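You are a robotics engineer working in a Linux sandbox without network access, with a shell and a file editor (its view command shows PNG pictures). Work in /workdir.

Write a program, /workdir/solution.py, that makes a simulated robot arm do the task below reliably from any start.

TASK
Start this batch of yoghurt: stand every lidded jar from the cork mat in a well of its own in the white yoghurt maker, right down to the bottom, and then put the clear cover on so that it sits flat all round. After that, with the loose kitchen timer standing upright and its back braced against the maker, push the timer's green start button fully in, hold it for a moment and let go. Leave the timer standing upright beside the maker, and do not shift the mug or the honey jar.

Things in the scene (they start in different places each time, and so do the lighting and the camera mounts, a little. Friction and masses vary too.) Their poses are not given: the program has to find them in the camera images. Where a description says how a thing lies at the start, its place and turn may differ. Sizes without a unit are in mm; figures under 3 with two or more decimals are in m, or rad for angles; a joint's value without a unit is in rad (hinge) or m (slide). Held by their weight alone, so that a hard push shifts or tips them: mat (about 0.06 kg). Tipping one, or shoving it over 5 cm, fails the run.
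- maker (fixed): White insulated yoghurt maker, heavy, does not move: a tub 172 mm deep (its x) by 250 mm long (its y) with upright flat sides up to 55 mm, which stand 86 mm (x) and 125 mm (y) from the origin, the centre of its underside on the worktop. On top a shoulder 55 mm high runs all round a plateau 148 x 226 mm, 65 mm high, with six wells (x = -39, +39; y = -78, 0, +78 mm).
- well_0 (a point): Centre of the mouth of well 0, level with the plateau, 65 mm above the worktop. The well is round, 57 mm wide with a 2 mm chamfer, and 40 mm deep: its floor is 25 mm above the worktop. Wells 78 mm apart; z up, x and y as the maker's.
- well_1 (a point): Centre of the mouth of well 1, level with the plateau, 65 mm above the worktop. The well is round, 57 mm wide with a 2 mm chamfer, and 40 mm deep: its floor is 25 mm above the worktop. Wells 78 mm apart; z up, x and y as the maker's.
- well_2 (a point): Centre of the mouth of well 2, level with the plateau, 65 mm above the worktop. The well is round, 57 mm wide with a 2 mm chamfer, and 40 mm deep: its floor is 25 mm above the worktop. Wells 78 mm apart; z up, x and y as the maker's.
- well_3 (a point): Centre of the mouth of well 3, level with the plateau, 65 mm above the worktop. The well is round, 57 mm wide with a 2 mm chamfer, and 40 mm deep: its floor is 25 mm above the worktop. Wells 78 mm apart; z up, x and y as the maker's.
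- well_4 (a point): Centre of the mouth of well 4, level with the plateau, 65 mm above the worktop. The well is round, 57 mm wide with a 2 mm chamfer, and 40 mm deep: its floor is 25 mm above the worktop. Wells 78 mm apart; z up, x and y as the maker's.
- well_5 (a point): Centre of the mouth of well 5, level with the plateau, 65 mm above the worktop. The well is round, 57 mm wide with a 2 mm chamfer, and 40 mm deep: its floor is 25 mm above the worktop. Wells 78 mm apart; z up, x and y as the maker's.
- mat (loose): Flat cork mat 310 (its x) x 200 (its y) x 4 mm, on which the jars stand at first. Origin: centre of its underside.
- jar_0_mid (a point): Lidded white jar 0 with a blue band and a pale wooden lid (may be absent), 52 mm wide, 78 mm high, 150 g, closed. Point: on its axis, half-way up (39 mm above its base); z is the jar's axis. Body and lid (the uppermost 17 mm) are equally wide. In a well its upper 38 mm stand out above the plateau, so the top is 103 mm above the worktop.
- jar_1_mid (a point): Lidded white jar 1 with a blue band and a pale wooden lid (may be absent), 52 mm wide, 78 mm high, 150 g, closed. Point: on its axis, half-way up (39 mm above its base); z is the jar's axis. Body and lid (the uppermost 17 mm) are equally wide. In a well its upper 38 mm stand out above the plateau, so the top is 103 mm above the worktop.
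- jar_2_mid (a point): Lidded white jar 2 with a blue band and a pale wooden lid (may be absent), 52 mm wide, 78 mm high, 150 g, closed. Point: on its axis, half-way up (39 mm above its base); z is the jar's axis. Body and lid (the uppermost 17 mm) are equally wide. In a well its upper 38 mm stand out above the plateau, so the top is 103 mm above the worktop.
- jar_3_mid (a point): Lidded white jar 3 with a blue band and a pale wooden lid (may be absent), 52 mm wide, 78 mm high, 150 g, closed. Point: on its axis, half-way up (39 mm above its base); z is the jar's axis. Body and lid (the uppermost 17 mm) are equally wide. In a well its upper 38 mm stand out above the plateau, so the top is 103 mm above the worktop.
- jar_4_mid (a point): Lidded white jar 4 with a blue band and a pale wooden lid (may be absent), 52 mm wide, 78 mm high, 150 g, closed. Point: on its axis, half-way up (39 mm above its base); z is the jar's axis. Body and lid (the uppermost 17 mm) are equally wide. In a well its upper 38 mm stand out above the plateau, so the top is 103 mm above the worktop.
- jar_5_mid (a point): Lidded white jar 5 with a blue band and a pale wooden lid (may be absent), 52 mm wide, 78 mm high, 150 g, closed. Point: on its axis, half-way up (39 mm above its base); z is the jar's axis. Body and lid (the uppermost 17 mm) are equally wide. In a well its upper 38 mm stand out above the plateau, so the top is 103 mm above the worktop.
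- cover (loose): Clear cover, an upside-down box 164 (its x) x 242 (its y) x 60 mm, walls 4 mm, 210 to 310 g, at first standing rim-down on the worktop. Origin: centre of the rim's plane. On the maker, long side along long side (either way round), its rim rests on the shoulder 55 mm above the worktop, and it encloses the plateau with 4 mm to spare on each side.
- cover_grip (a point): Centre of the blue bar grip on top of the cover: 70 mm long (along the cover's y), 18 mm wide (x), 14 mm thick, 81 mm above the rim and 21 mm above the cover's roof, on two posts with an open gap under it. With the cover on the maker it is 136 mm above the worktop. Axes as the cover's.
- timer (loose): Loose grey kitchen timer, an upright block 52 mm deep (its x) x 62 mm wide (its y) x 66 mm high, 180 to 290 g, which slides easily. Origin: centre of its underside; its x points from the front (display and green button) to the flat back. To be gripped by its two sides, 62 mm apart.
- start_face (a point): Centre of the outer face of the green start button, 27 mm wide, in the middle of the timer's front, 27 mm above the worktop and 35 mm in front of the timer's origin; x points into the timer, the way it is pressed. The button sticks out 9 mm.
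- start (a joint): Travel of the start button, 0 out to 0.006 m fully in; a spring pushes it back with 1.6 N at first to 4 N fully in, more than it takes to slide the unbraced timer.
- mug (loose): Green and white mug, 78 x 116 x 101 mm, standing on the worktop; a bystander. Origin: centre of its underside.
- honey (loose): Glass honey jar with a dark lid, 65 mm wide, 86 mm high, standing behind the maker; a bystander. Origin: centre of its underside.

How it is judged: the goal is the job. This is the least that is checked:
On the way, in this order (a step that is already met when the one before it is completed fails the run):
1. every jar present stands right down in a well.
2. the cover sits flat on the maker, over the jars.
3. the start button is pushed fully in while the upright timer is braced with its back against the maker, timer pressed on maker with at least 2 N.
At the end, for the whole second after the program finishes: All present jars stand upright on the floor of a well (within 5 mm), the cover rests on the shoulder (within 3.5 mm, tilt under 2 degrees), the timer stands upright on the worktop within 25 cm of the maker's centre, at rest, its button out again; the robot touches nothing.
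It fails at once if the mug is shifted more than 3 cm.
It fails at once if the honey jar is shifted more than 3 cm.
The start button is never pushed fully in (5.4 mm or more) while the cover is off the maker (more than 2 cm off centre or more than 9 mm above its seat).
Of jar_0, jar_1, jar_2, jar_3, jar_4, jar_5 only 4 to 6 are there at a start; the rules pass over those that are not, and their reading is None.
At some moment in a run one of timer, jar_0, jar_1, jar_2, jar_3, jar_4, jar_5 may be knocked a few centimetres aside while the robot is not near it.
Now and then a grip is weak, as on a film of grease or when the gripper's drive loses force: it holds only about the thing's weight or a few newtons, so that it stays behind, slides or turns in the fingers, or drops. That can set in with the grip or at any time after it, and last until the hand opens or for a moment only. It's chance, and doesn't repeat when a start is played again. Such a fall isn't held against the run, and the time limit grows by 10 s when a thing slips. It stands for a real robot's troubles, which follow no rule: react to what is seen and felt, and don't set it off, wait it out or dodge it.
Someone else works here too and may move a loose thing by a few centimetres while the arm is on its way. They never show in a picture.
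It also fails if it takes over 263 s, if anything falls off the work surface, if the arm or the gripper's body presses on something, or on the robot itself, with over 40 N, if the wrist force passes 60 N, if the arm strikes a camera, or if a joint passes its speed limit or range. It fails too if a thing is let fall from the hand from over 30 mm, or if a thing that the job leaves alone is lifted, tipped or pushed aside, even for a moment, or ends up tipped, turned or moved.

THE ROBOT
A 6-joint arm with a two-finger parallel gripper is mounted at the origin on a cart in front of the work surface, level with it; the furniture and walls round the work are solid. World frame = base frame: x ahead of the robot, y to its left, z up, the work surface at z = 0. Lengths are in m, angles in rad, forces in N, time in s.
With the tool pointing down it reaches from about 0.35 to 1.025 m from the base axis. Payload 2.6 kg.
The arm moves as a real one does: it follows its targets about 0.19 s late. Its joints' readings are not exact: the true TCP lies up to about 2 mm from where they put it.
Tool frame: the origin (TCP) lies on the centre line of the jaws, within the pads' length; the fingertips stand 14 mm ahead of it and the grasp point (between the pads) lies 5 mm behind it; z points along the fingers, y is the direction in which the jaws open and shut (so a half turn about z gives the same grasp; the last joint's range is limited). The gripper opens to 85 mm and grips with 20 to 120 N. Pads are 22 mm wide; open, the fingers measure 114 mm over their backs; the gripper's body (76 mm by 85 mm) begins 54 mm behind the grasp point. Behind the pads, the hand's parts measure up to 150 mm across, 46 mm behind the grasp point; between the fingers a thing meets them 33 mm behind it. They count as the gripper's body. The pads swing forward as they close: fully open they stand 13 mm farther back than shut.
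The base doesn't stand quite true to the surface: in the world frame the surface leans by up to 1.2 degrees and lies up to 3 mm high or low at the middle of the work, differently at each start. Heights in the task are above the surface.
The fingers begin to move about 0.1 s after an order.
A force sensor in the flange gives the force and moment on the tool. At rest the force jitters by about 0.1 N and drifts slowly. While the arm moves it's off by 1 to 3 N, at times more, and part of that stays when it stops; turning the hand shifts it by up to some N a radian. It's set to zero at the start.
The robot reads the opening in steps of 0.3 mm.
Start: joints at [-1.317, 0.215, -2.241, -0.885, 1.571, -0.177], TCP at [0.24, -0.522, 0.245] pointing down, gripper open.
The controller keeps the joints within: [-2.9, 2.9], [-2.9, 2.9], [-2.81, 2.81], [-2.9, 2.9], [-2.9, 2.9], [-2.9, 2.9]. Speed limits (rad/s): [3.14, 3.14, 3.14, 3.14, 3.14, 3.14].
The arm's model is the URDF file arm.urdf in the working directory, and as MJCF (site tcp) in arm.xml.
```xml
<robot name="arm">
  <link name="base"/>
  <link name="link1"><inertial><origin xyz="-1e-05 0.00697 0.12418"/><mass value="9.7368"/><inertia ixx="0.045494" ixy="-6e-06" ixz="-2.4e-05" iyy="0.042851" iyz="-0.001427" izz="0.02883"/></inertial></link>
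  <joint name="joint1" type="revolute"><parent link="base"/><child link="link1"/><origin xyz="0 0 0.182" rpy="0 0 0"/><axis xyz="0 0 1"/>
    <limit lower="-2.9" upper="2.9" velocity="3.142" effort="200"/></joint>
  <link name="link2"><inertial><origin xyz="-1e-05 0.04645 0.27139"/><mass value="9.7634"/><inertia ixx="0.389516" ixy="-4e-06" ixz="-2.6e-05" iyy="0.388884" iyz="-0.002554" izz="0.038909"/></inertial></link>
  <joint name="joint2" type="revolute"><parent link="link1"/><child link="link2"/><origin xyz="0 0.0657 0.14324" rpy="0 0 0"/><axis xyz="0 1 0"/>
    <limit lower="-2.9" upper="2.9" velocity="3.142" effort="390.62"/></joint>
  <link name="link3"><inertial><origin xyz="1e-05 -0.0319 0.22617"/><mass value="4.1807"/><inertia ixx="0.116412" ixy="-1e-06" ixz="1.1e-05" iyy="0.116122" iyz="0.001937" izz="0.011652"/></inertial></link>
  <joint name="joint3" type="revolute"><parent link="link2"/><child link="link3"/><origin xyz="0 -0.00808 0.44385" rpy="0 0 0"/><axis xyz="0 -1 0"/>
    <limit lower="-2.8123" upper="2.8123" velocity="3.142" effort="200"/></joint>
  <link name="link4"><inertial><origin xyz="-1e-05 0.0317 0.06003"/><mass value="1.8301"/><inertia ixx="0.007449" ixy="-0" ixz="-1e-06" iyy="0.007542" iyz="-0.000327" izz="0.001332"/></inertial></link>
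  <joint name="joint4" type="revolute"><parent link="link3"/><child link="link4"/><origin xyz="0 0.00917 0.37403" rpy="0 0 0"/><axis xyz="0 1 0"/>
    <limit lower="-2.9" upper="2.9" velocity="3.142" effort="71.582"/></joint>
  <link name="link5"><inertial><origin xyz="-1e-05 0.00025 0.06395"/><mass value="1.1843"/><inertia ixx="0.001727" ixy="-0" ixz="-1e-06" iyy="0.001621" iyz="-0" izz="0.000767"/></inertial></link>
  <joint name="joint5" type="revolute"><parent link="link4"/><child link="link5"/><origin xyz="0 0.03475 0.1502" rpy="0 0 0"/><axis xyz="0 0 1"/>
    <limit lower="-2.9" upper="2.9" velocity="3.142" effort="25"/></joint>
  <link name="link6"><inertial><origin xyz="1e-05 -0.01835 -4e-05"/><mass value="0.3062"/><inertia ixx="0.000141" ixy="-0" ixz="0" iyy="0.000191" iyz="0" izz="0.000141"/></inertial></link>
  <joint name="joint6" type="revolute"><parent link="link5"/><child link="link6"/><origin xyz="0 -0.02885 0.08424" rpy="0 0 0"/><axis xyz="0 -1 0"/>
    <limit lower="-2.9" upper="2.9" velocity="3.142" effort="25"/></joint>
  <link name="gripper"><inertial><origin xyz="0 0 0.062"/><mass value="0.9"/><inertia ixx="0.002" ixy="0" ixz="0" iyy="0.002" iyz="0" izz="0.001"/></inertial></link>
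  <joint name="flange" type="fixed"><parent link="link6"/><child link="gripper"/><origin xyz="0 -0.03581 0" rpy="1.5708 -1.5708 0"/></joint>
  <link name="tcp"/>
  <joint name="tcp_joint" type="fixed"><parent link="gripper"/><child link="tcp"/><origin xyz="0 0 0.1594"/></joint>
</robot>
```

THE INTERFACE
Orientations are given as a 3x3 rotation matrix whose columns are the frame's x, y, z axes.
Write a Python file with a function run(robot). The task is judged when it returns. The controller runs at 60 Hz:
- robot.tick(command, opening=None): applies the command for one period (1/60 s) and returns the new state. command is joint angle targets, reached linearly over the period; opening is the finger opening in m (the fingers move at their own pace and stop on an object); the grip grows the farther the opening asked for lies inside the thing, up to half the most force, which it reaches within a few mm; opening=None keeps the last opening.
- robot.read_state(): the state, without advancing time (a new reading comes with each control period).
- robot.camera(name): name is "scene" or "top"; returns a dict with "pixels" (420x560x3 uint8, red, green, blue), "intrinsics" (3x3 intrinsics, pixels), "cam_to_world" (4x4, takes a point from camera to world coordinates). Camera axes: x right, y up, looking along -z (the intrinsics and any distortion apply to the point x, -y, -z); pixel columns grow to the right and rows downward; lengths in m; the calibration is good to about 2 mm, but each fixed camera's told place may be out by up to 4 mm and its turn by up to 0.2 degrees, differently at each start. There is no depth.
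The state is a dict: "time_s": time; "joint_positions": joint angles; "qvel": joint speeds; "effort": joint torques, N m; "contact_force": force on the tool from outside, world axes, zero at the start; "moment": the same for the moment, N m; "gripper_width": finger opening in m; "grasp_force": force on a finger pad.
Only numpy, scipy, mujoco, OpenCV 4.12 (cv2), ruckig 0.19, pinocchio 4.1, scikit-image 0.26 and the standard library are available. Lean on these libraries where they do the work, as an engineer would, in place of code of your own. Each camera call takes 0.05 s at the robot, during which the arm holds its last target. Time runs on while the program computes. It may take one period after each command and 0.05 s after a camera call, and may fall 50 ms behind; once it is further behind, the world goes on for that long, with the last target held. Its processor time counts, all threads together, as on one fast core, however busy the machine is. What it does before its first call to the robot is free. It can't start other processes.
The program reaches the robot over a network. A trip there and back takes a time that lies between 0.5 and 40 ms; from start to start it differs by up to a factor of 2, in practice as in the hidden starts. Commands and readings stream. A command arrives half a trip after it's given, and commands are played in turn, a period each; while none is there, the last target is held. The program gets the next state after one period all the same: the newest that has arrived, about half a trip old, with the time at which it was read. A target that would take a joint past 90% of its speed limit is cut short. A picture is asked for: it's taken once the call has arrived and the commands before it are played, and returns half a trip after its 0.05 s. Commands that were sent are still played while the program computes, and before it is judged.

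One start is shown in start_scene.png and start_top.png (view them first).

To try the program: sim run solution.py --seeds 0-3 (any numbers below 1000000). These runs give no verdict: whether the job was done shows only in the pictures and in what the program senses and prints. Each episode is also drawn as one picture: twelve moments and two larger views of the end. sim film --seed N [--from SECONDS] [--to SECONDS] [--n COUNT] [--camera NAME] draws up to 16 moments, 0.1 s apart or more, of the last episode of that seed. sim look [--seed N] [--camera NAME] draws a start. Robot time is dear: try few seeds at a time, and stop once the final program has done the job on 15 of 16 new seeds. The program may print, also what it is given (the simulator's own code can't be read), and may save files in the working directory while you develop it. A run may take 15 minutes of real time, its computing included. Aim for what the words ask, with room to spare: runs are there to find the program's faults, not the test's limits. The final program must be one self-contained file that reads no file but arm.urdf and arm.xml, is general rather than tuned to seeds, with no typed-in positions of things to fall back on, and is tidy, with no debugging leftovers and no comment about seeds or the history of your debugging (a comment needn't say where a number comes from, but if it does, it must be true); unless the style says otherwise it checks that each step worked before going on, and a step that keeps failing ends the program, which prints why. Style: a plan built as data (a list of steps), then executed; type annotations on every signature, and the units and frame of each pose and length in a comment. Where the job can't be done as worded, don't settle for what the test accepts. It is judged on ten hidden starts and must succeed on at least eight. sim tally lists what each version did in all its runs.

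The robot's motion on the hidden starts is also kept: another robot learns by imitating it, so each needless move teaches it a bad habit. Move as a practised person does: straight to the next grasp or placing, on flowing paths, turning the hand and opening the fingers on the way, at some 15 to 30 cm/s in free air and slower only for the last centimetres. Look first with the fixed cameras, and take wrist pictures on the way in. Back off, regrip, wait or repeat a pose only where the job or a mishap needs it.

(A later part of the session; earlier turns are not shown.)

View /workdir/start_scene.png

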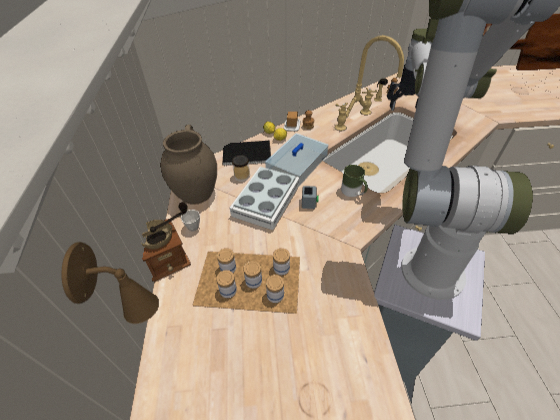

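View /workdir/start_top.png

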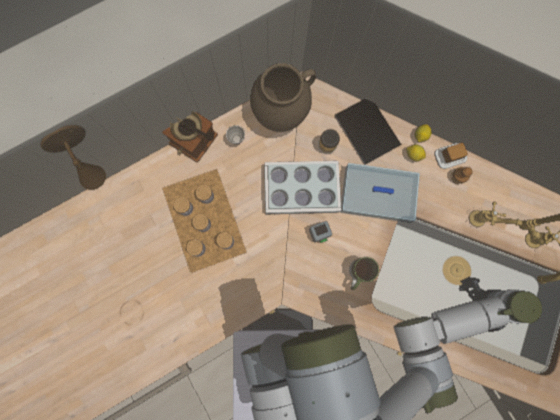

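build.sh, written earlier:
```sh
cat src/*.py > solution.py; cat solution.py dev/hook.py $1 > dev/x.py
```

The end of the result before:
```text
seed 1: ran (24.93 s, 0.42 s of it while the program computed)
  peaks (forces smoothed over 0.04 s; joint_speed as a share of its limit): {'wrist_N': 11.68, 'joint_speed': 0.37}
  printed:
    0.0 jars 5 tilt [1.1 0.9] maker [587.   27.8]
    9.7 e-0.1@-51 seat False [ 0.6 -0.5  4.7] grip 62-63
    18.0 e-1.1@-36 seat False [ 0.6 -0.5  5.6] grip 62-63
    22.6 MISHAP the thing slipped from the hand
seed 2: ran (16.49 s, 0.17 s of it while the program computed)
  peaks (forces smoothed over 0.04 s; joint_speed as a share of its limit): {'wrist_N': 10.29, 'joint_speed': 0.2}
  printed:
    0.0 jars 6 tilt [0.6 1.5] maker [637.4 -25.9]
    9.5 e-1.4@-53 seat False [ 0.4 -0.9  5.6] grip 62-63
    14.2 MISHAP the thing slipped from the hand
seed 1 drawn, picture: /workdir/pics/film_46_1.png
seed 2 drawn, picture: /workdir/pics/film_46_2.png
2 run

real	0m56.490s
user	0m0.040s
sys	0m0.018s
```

```bash
cd /workdir; python dev/a2.py data/r1.pkl 11.5 23.5;python dev/a2.py data/r2.pkl 4 15 dev/z2.png
```

View /workdir/dev/z.png

View /workdir/dev/z2.png

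View /workdir/pics/film_46_1.png

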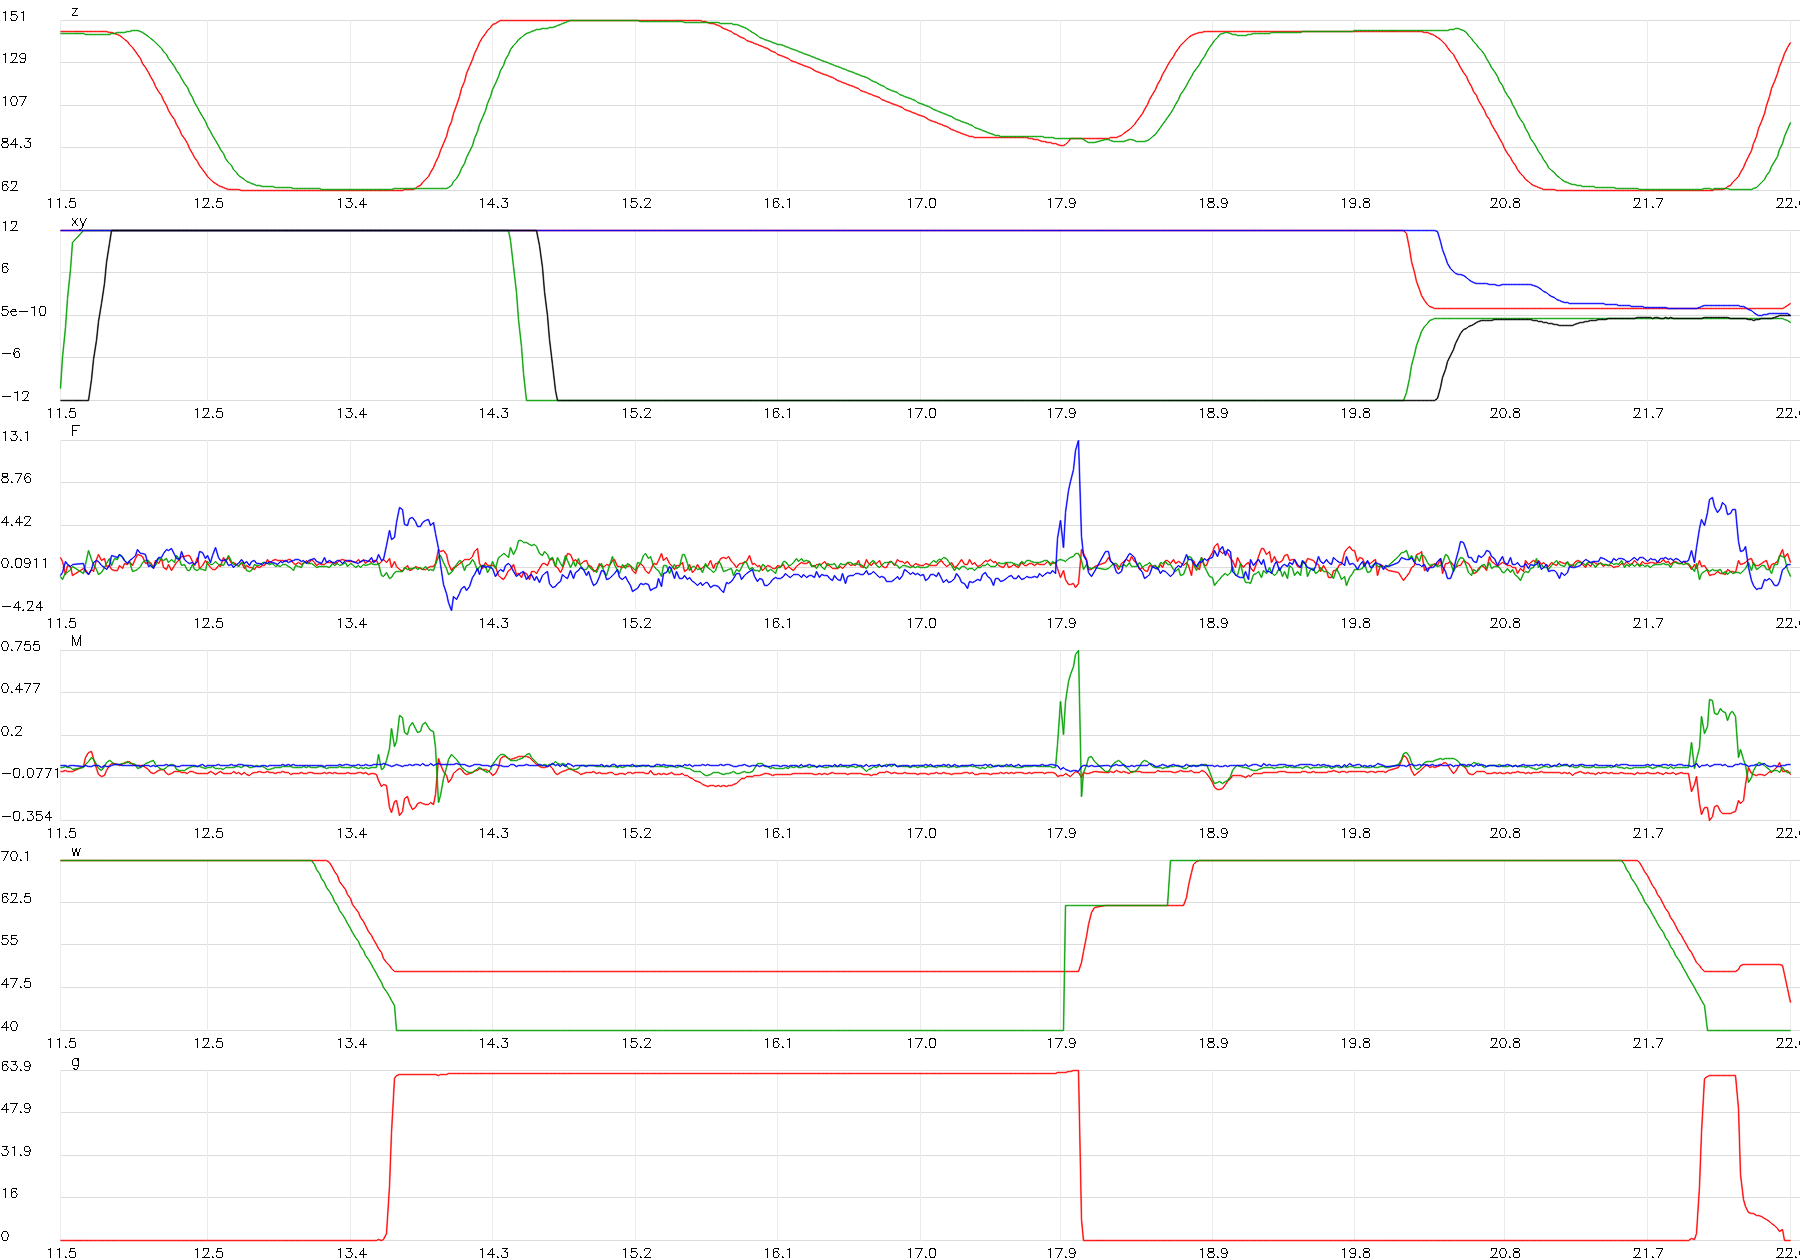

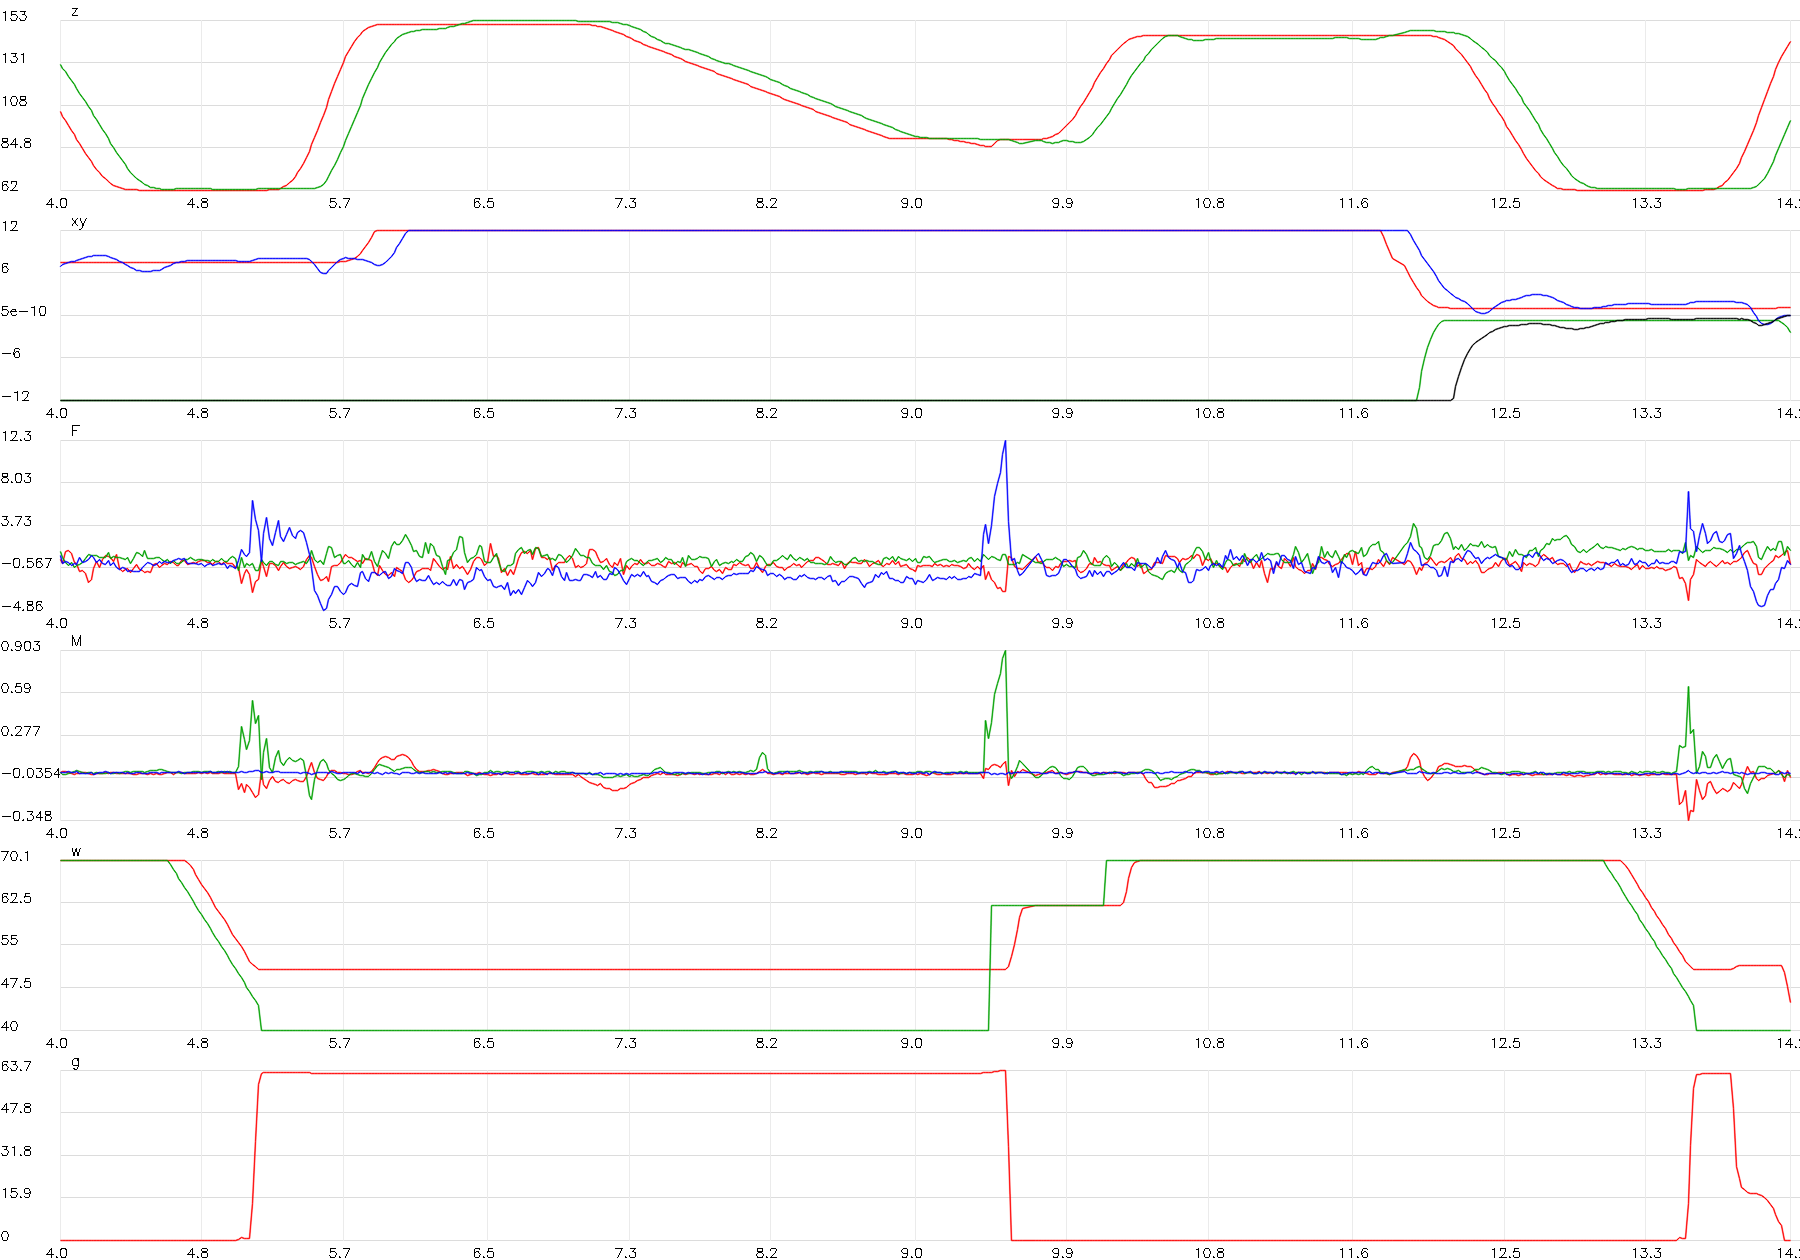

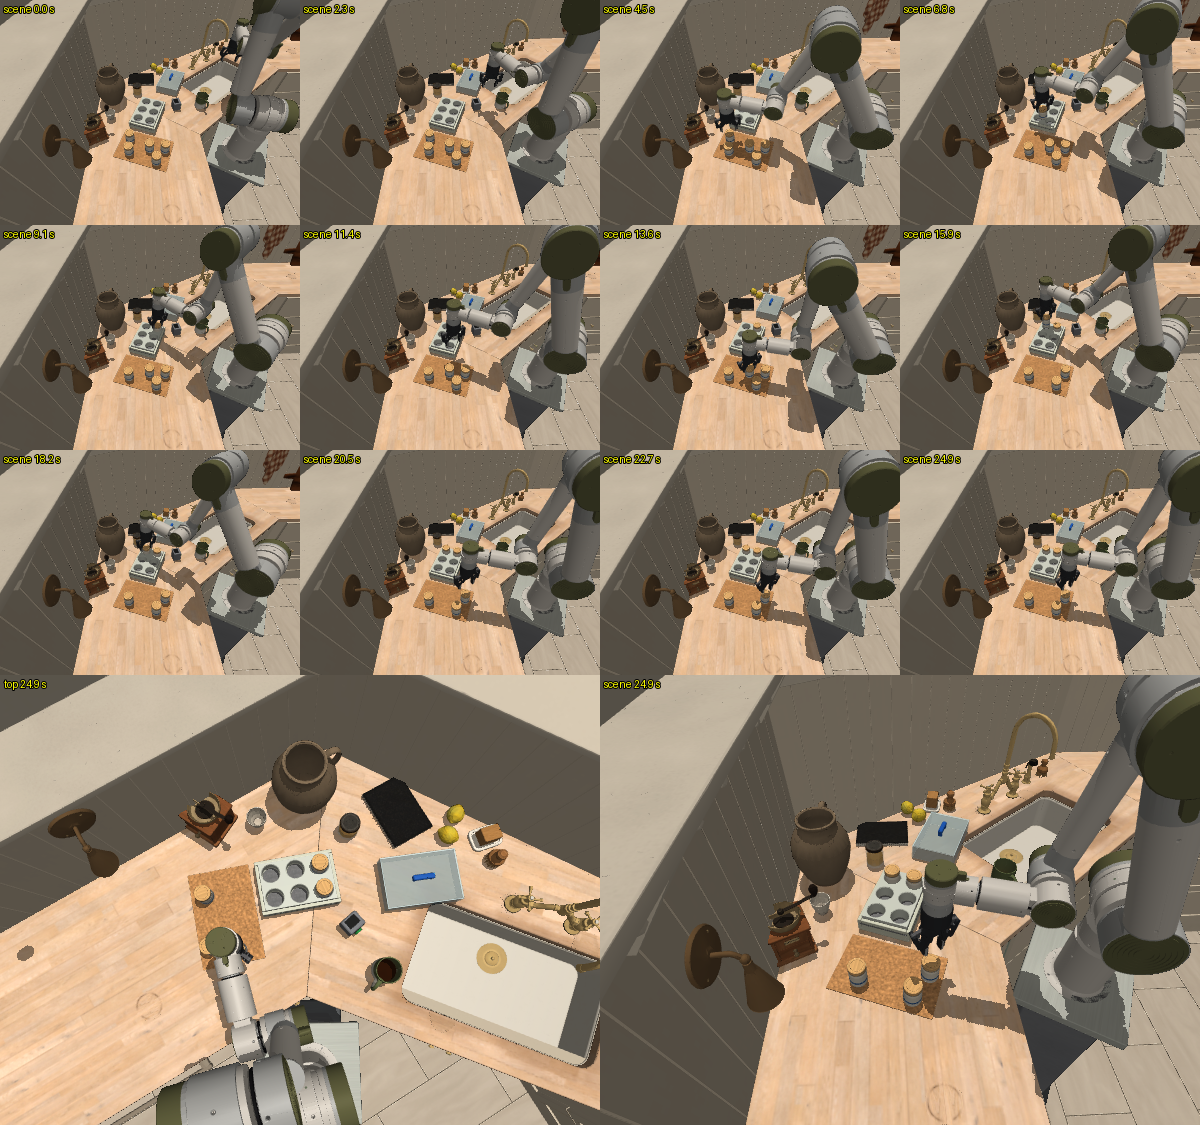

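```bash
cd /workdir; cat > dev/t10.py <<'E'
import pickle,sys,os
exec(open('solution.py').read())
np.set_printoptions(precision=2,suppress=True,linewidth=200)
class Fake:
    def __init__(s,d): s.d=d
    def camera(s,n): return s.d[n]
DATA=[]; ac=align_cameras
def align_cameras(c,s,sp): DATA.append((c,s,sp)); return ac(c,s,sp)
for s in range(40): Kitchen(Fake(pickle.load(open(f'data/s{s}.pkl','rb'))))
print([len(d[2])-3 for d in DATA])
names='ft fs cxt cyt cxs cys kt ks jarz jar_t jar_s bar_s mak_s'.split()
exp=np.array(([0.002]*3+[0.0017]*3)*2+[0.002,0.01,0.01])
def res(D,x,g):
    cams,sg,sp=D; e=x*exp; W=compose(pose_at(AREA_CENTRE+e[12]*UP,0,e[13],e[14]),pose_at(-AREA_CENTRE)); out=[]
    h=sg[0][:,2:].copy(); h[3:]+=g[8]*1e-3
    for i,c in enumerate(cams):
        uv=c.project(sg[i]); K=c.intrinsics; n=(uv-K[:2,2]-g[2+2*i:4+2*i])/K[0,0]/(1+g[i]/100); n=n*(1-g[6+i]/100*(n**2).sum(1,keepdims=True)); uv=n*K[0,0]+K[:2,2]
        hh=h.copy(); hh[3:]+=g[9+i]*1e-3
        if i: hh[1]+=g[11]*1e-3; hh[0]+=g[12]*1e-3
        out.append(Camera(K,inner(W,c.eye+e[6*i:6*i+3]),rotation(W).T@rotation(e[6*i:6*i+6])@c.axes).ray_to_height(uv,hh))
    return ((out[0]-out[1])[:,:2]/sp[:,None]).ravel()
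H=np.zeros((13,13));b=np.zeros(13);c0=0;L=[]
for D in DATA:
    r=res(D,np.zeros(15),np.zeros(13)); A=np.stack([(res(D,e*.1,np.zeros(13))-r)/.1 for e in np.eye(15)],1); G=np.stack([(res(D,np.zeros(15),e*.1)-r)/.1 for e in np.eye(13)],1)
    Wt=np.linalg.inv(np.eye(len(r))*.5+A@A.T); H+=G.T@Wt@G; b+=G.T@Wt@r; c0+=r@Wt@r; L.append((r,A,G,Wt))
print('cost',c0,sum(len(l[0]) for l in L))
import itertools
for k in (1,2,3):
    R=[]
    for I in itertools.combinations(range(13),k):
        I=list(I); g=-np.linalg.solve(H[np.ix_(I,I)]+1e-6*np.eye(k),b[I]); R.append((c0+b[I]@g,[names[i] for i in I],g,I))
    for r in sorted(R,key=lambda r:r[0])[:6]:
        X=np.array([-A.T@Wt@(rr+G[:,r[3]]@r[2]) for rr,A,G,Wt in L])*exp
        print(round(r[0]),r[1],r[2],'mean lift/pitch/roll',X[:,12].mean()*1e3,np.degrees(X[:,13:].mean(0)),np.degrees(X[:,13:].std(0)),'s0',np.degrees(X[0,13:]))
E
OMP_NUM_THREADS=1 python dev/t10.py
```

```text
[6, 5, 6, 4, 6, 4, 6, 5, 4, 4, 5, 4, 5, 4, 4, 4, 4, 5, 4, 6, 4, 5, 5, 6, 4, 4, 6, 5, 6, 4, 4, 5, 5, 5, 5, 4, 5, 6, 5, 6]
cost 2381.2803816802407 628
2053 ['jarz'] [3.64] mean lift/pitch/roll 0.0774973633856315 [0.49 0.33] [0.91 0.61] s0 [0.32 0.98]
2061 ['mak_s'] [-1.94] mean lift/pitch/roll 0.27436960287196066 [0.28 0.69] [0.94 0.61] s0 [0.19 1.37]
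2151 ['jar_s'] [3.19] mean lift/pitch/roll -0.06711244805066602 [0.49 0.39] [0.92 0.61] s0 [0.35 1.05]
2295 ['jar_t'] [4.81] mean lift/pitch/roll 0.03189177085105411 [0.7  0.55] [0.9  0.61] s0 [0.63 1.15]
2346 ['ft'] [0.35] mean lift/pitch/roll 0.030340118931921553 [0.64 0.49] [0.91 0.62] s0 [0.58 1.13]
2366 ['ks'] [-2.42] mean lift/pitch/roll -0.073083404517814 [0.66 0.54] [0.91 0.62] s0 [0.6  1.16]
1759 ['jarz', 'bar_s'] [ 7.84 -3.93] mean lift/pitch/roll -0.1693016934650263 [ 0.33 -0.4 ] [0.85 0.61] s0 [0.22 0.27]
1880 ['bar_s', 'mak_s'] [-2.76 -3.39] mean lift/pitch/roll 0.23526664834941877 [0.02 0.47] [0.89 0.61] s0 [0.03 1.17]
1998 ['kt', 'jarz'] [6.04 4.26] mean lift/pitch/roll 0.18907520492671614 [0.43 0.14] [0.88 0.6 ] s0 [0.29 0.79]
2001 ['jar_t', 'mak_s'] [ 4.01 -1.86] mean lift/pitch/roll 0.40544727657454566 [0.32 0.65] [0.92 0.6 ] s0 [0.22 1.31]
2009 ['jarz', 'mak_s'] [ 2.16 -1.07] mean lift/pitch/roll 0.21889743615677001 [0.35 0.49] [0.92 0.61] s0 [0.21 1.16]
2028 ['kt', 'mak_s'] [ 4.58 -2.15] mean lift/pitch/roll 0.3756035376353751 [0.22 0.59] [0.92 0.61] s0 [0.15 1.27]
1601 ['jarz', 'bar_s', 'mak_s'] [ 5.89 -4.87 -2.14] mean lift/pitch/roll 0.054234762708901374 [ 0.01 -0.25] [0.85 0.61] s0 [-0.04  0.46]
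1698 ['jar_t', 'bar_s', 'mak_s'] [ 7.53 -3.84 -3.82] mean lift/pitch/roll 0.4661304005858597 [0.  0.3] [0.86 0.6 ] s0 [0.02 0.98]
1708 ['ks', 'jarz', 'bar_s'] [-4.49  8.14 -4.16] mean lift/pitch/roll -0.04683769171818619 [ 0.3  -0.54] [0.84 0.6 ] s0 [0.19 0.12]
1718 ['jarz', 'jar_t', 'bar_s'] [ 7.64  3.5  -4.14] mean lift/pitch/roll -0.07867556879903174 [ 0.37 -0.44] [0.84 0.6 ] s0 [0.26 0.21]
1718 ['jarz', 'jar_s', 'bar_s'] [11.14 -3.5  -4.14] mean lift/pitch/roll -0.07867565019086488 [ 0.37 -0.44] [0.84 0.6 ] s0 [0.26 0.21]
1718 ['jar_t', 'jar_s', 'bar_s'] [11.14  7.64 -4.14] mean lift/pitch/roll -0.07867561153324987 [ 0.37 -0.44] [0.84 0.6 ] s0 [0.26 0.21]
```

```bash
cd /workdir; cat > dev/t11.py <<'E'
import pickle,sys,os
exec(open('solution.py').read())
sys.path.insert(0,'dev'); from plot import plot
def views_of(d): return [View(Camera(d[n]['intrinsics'],d[n]['cam_to_world'][:3,3],d[n]['cam_to_world'][:3,:3]),d[n]['pixels'].astype(np.float32)) for n in ('top','scene')]
A=[[],[]];B=[[],[]];M=[[],[]]
for s in range(40):
    top,sc=V=views_of(pickle.load(open(f'data/s{s}.pkl','rb')))
    m=find_maker(top); c,_=find_bar(top,AREA_CENTRE,AREA_HALF,0); c[3]=wrap(c[3],np.pi)
    J=[p for p,q in find_jars(sc,AREA_CENTRE,AREA_HALF,.004) if q>.6]
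    for i,v in enumerate(V):
        for p in J:
            p=fit([v],p,jar_model,SLIDE,(4,3,2,1.5))[0]; p[3]=np.arctan2(*(v.camera.eye-p[:3])[1::-1])
            A[i].append(v.colour(outer(p,grid((0.015,0),(.06,.04),.0002,.078))))
        if abs(c[3])<.3: B[i].append(v.colour(outer(fit([v],c,bar_model,SLIDE_AND_TURN,(5,3,2,1.5))[0],grid((0,0),(.03,.06),.0002,.088))))
        M[i].append(v.colour(outer(fit([v],m,maker_model,SLIDE_AND_TURN,(5,3,2,1.5))[0],grid((0,0),(.11,.15),.0004,.065))))
def im(a): return np.ascontiguousarray(np.mean(a,0)[...,::-1].astype(np.uint8))
out=np.zeros((1160,1900,3),np.uint8)
for i in (0,1):
    a=im(A[i]); a=cv2.convertScaleAbs(a,alpha=1.5,beta=-100); cv2.circle(a,(200,225),130,(0,0,255)); out[:601,410*i:410*i+401]=a
    b=im(B[i]); cv2.rectangle(b,(125,105),(475,195),(0,0,255)); out[301*i:301*i+301,850:1451]=b
    m=im(M[i]); cv2.rectangle(m,(375-282,275-185),(375+282,275+185),(0,0,255)); cv2.circle(m,(375,275+97),71,(0,0,255)); out[605:1156,760*i:760*i+751]=m
cv2.imwrite('dev/z.png',out)
E
OMP_NUM_THREADS=1 python dev/t11.py
```

View /workdir/dev/z.png

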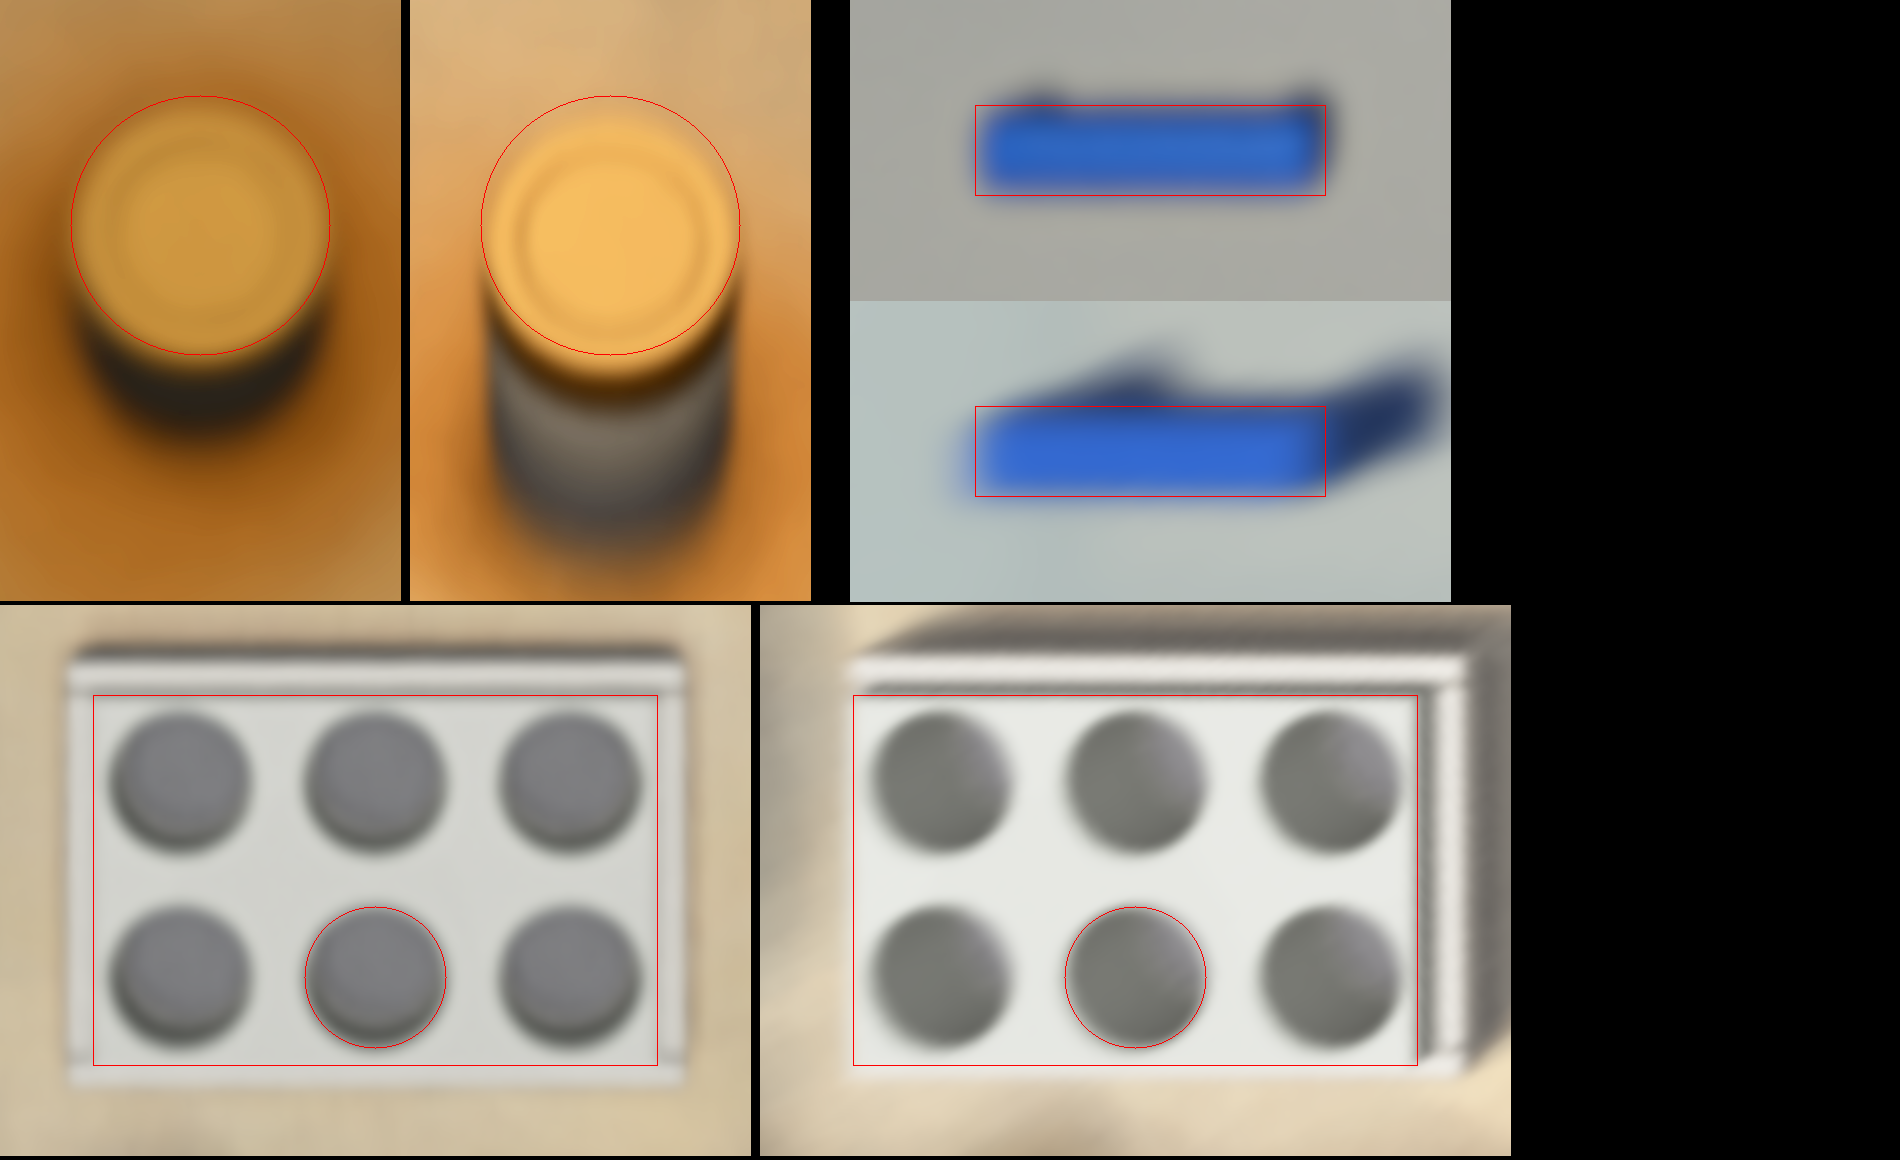

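```bash
cd /workdir; python - <<'E'
s=open('src/1_head.py').read()
s=s.replace("JAR_RADIUS, JAR_HEIGHT, JAR_LID, JAR_BAND = 0.026, 0.078, 0.061, 0.017","JAR_RADIUS, JAR_HEIGHT = 0.026, 0.078\nJAR_FOOT, JAR_BAND, JAR_LID, JAR_BRIM = 0.007, 0.022, 0.066, 0.077  # heights of its edges as pictures show them")
open('src/1_head.py','w').write(s)
s=open('src/2_vision.py').read()
s=s.replace("arc(0.002 * UP","arc(JAR_FOOT * UP").replace("arc(0.076 * UP","arc(JAR_BRIM * UP").replace("foot + 0.01 * UP, foot + 0.05 * UP","foot + 0.015 * UP, foot + 0.055 * UP").replace("(0.04, JAR_BAND, 0.004)","(0.045, JAR_BAND, JAR_FOOT + 0.002)")
s=s.replace("warmth(view.colour(bases)) > 0.2","warmth(view.colour(bases + JAR_FOOT * UP)) > 0.2")
open('src/2_vision.py','w').write(s)
s=open('dev/t10.py').read()
s=s.replace("ft fs cxt cyt cxs cys kt ks","ft fs cxt cyt cxs cys barz timz").replace("n=n*(1-g[6+i]/100*(n**2).sum(1,keepdims=True)); ","").replace("h[3:]+=g[8]*1e-3","h[3:]+=g[8]*1e-3; h[1]+=g[6]*1e-3; h[2]+=g[7]*1e-3").replace("[:6]:","[:4]:")
s+='''
I=[6,7,8]; g=-np.linalg.solve(H[np.ix_(I,I)],b[I]); print(g)
R=[((np.eye(len(rr))*.5@Wt@(rr+G[:,I]@g)).reshape(-1,2)*D[2][:,None]*1e3) for (rr,A,G,Wt),D in zip(L,DATA)]
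print(np.array([r[:3].ravel() for r in R]).std(0),np.array([r[:3].ravel() for r in R]).mean(0),np.vstack([r[3:] for r in R]).std(0), np.array([abs(r).max() for r in R]).round(1))
'''
open('dev/t10.py','w').write(s)
E
sh dev/build.sh; OMP_NUM_THREADS=1 python dev/t10.py
```

```text
[6, 5, 6, 4, 6, 4, 6, 5, 4, 4, 5, 4, 5, 4, 4, 4, 4, 5, 4, 6, 4, 5, 5, 6, 4, 4, 6, 5, 6, 4, 4, 5, 5, 5, 5, 4, 5, 6, 5, 6]
cost 2006.5847379414165 628
1669 ['timz'] [3.06] mean lift/pitch/roll -0.1495316884545275 [0.11 0.36] [0.89 0.61] s0 [0.14 1.05]
1849 ['barz'] [-2.38] mean lift/pitch/roll -0.1239238229537449 [0.51 0.1 ] [0.88 0.61] s0 [0.46 0.77]
1850 ['bar_s'] [-1.82] mean lift/pitch/roll -0.122976448364166 [0.5  0.11] [0.88 0.61] s0 [0.45 0.76]
1995 ['fs'] [-0.21] mean lift/pitch/roll 0.18519983138490398 [0.47 0.22] [0.92 0.61] s0 [0.34 0.9 ]
1579 ['bar_s', 'mak_s'] [-4.21 -2.53] mean lift/pitch/roll 0.12381047153392594 [ 0.02 -0.02] [0.86 0.61] s0 [0.04 0.69]
1594 ['barz', 'mak_s'] [-5.29 -2.41] mean lift/pitch/roll 0.11683785403937834 [ 0.07 -0.01] [0.86 0.6 ] s0 [0.08 0.71]
1609 ['timz', 'jar_t'] [3.41 4.18] mean lift/pitch/roll -0.024438776340575917 [0.1  0.33] [0.88 0.6 ] s0 [0.12 1.  ]
1610 ['timz', 'jarz'] [3.78 1.78] mean lift/pitch/roll -0.09250319895047569 [-0.06  0.25] [0.89 0.6 ] s0 [-0.05  0.95]
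1455 ['barz', 'jar_t', 'mak_s'] [-6.69  6.74 -2.84] mean lift/pitch/roll 0.3207691663123474 [ 0.05 -0.17] [0.84 0.59] s0 [0.07 0.54]
1467 ['jar_t', 'bar_s', 'mak_s'] [ 5.92 -5.05 -2.86] mean lift/pitch/roll 0.30660288334023394 [ 0.01 -0.15] [0.84 0.6 ] s0 [0.03 0.55]
1496 ['barz', 'timz', 'jarz'] [-3.5   2.93  4.21] mean lift/pitch/roll -0.21715697080638055 [-0.03 -0.23] [0.85 0.6 ] s0 [-0.01  0.48]
1499 ['timz', 'jarz', 'bar_s'] [ 2.97  4.12 -2.61] mean lift/pitch/roll -0.2153753152924878 [-0.05 -0.22] [0.85 0.6 ] s0 [-0.03  0.49]
[-3.5   2.93  4.21]
[0.37 0.39 0.74 0.87 2.25 1.98] [-0.17 -0.07  0.08  0.02 -0.   -0.07] [0.44 0.72] [0.3 1.1 0.5 6.5 0.9 7.2 0.6 4.3 0.7 0.8 3.6 0.5 4.7 2.6 0.7 1.9 0.4 1.  1.6 1.1 0.8 0.9 0.9 0.7 1.3 0.7 8.1 1.9 3.  1.3 1.3 3.2 1.2 0.7 0.5 1.  0.7 1.7 2.1 1. ]
```

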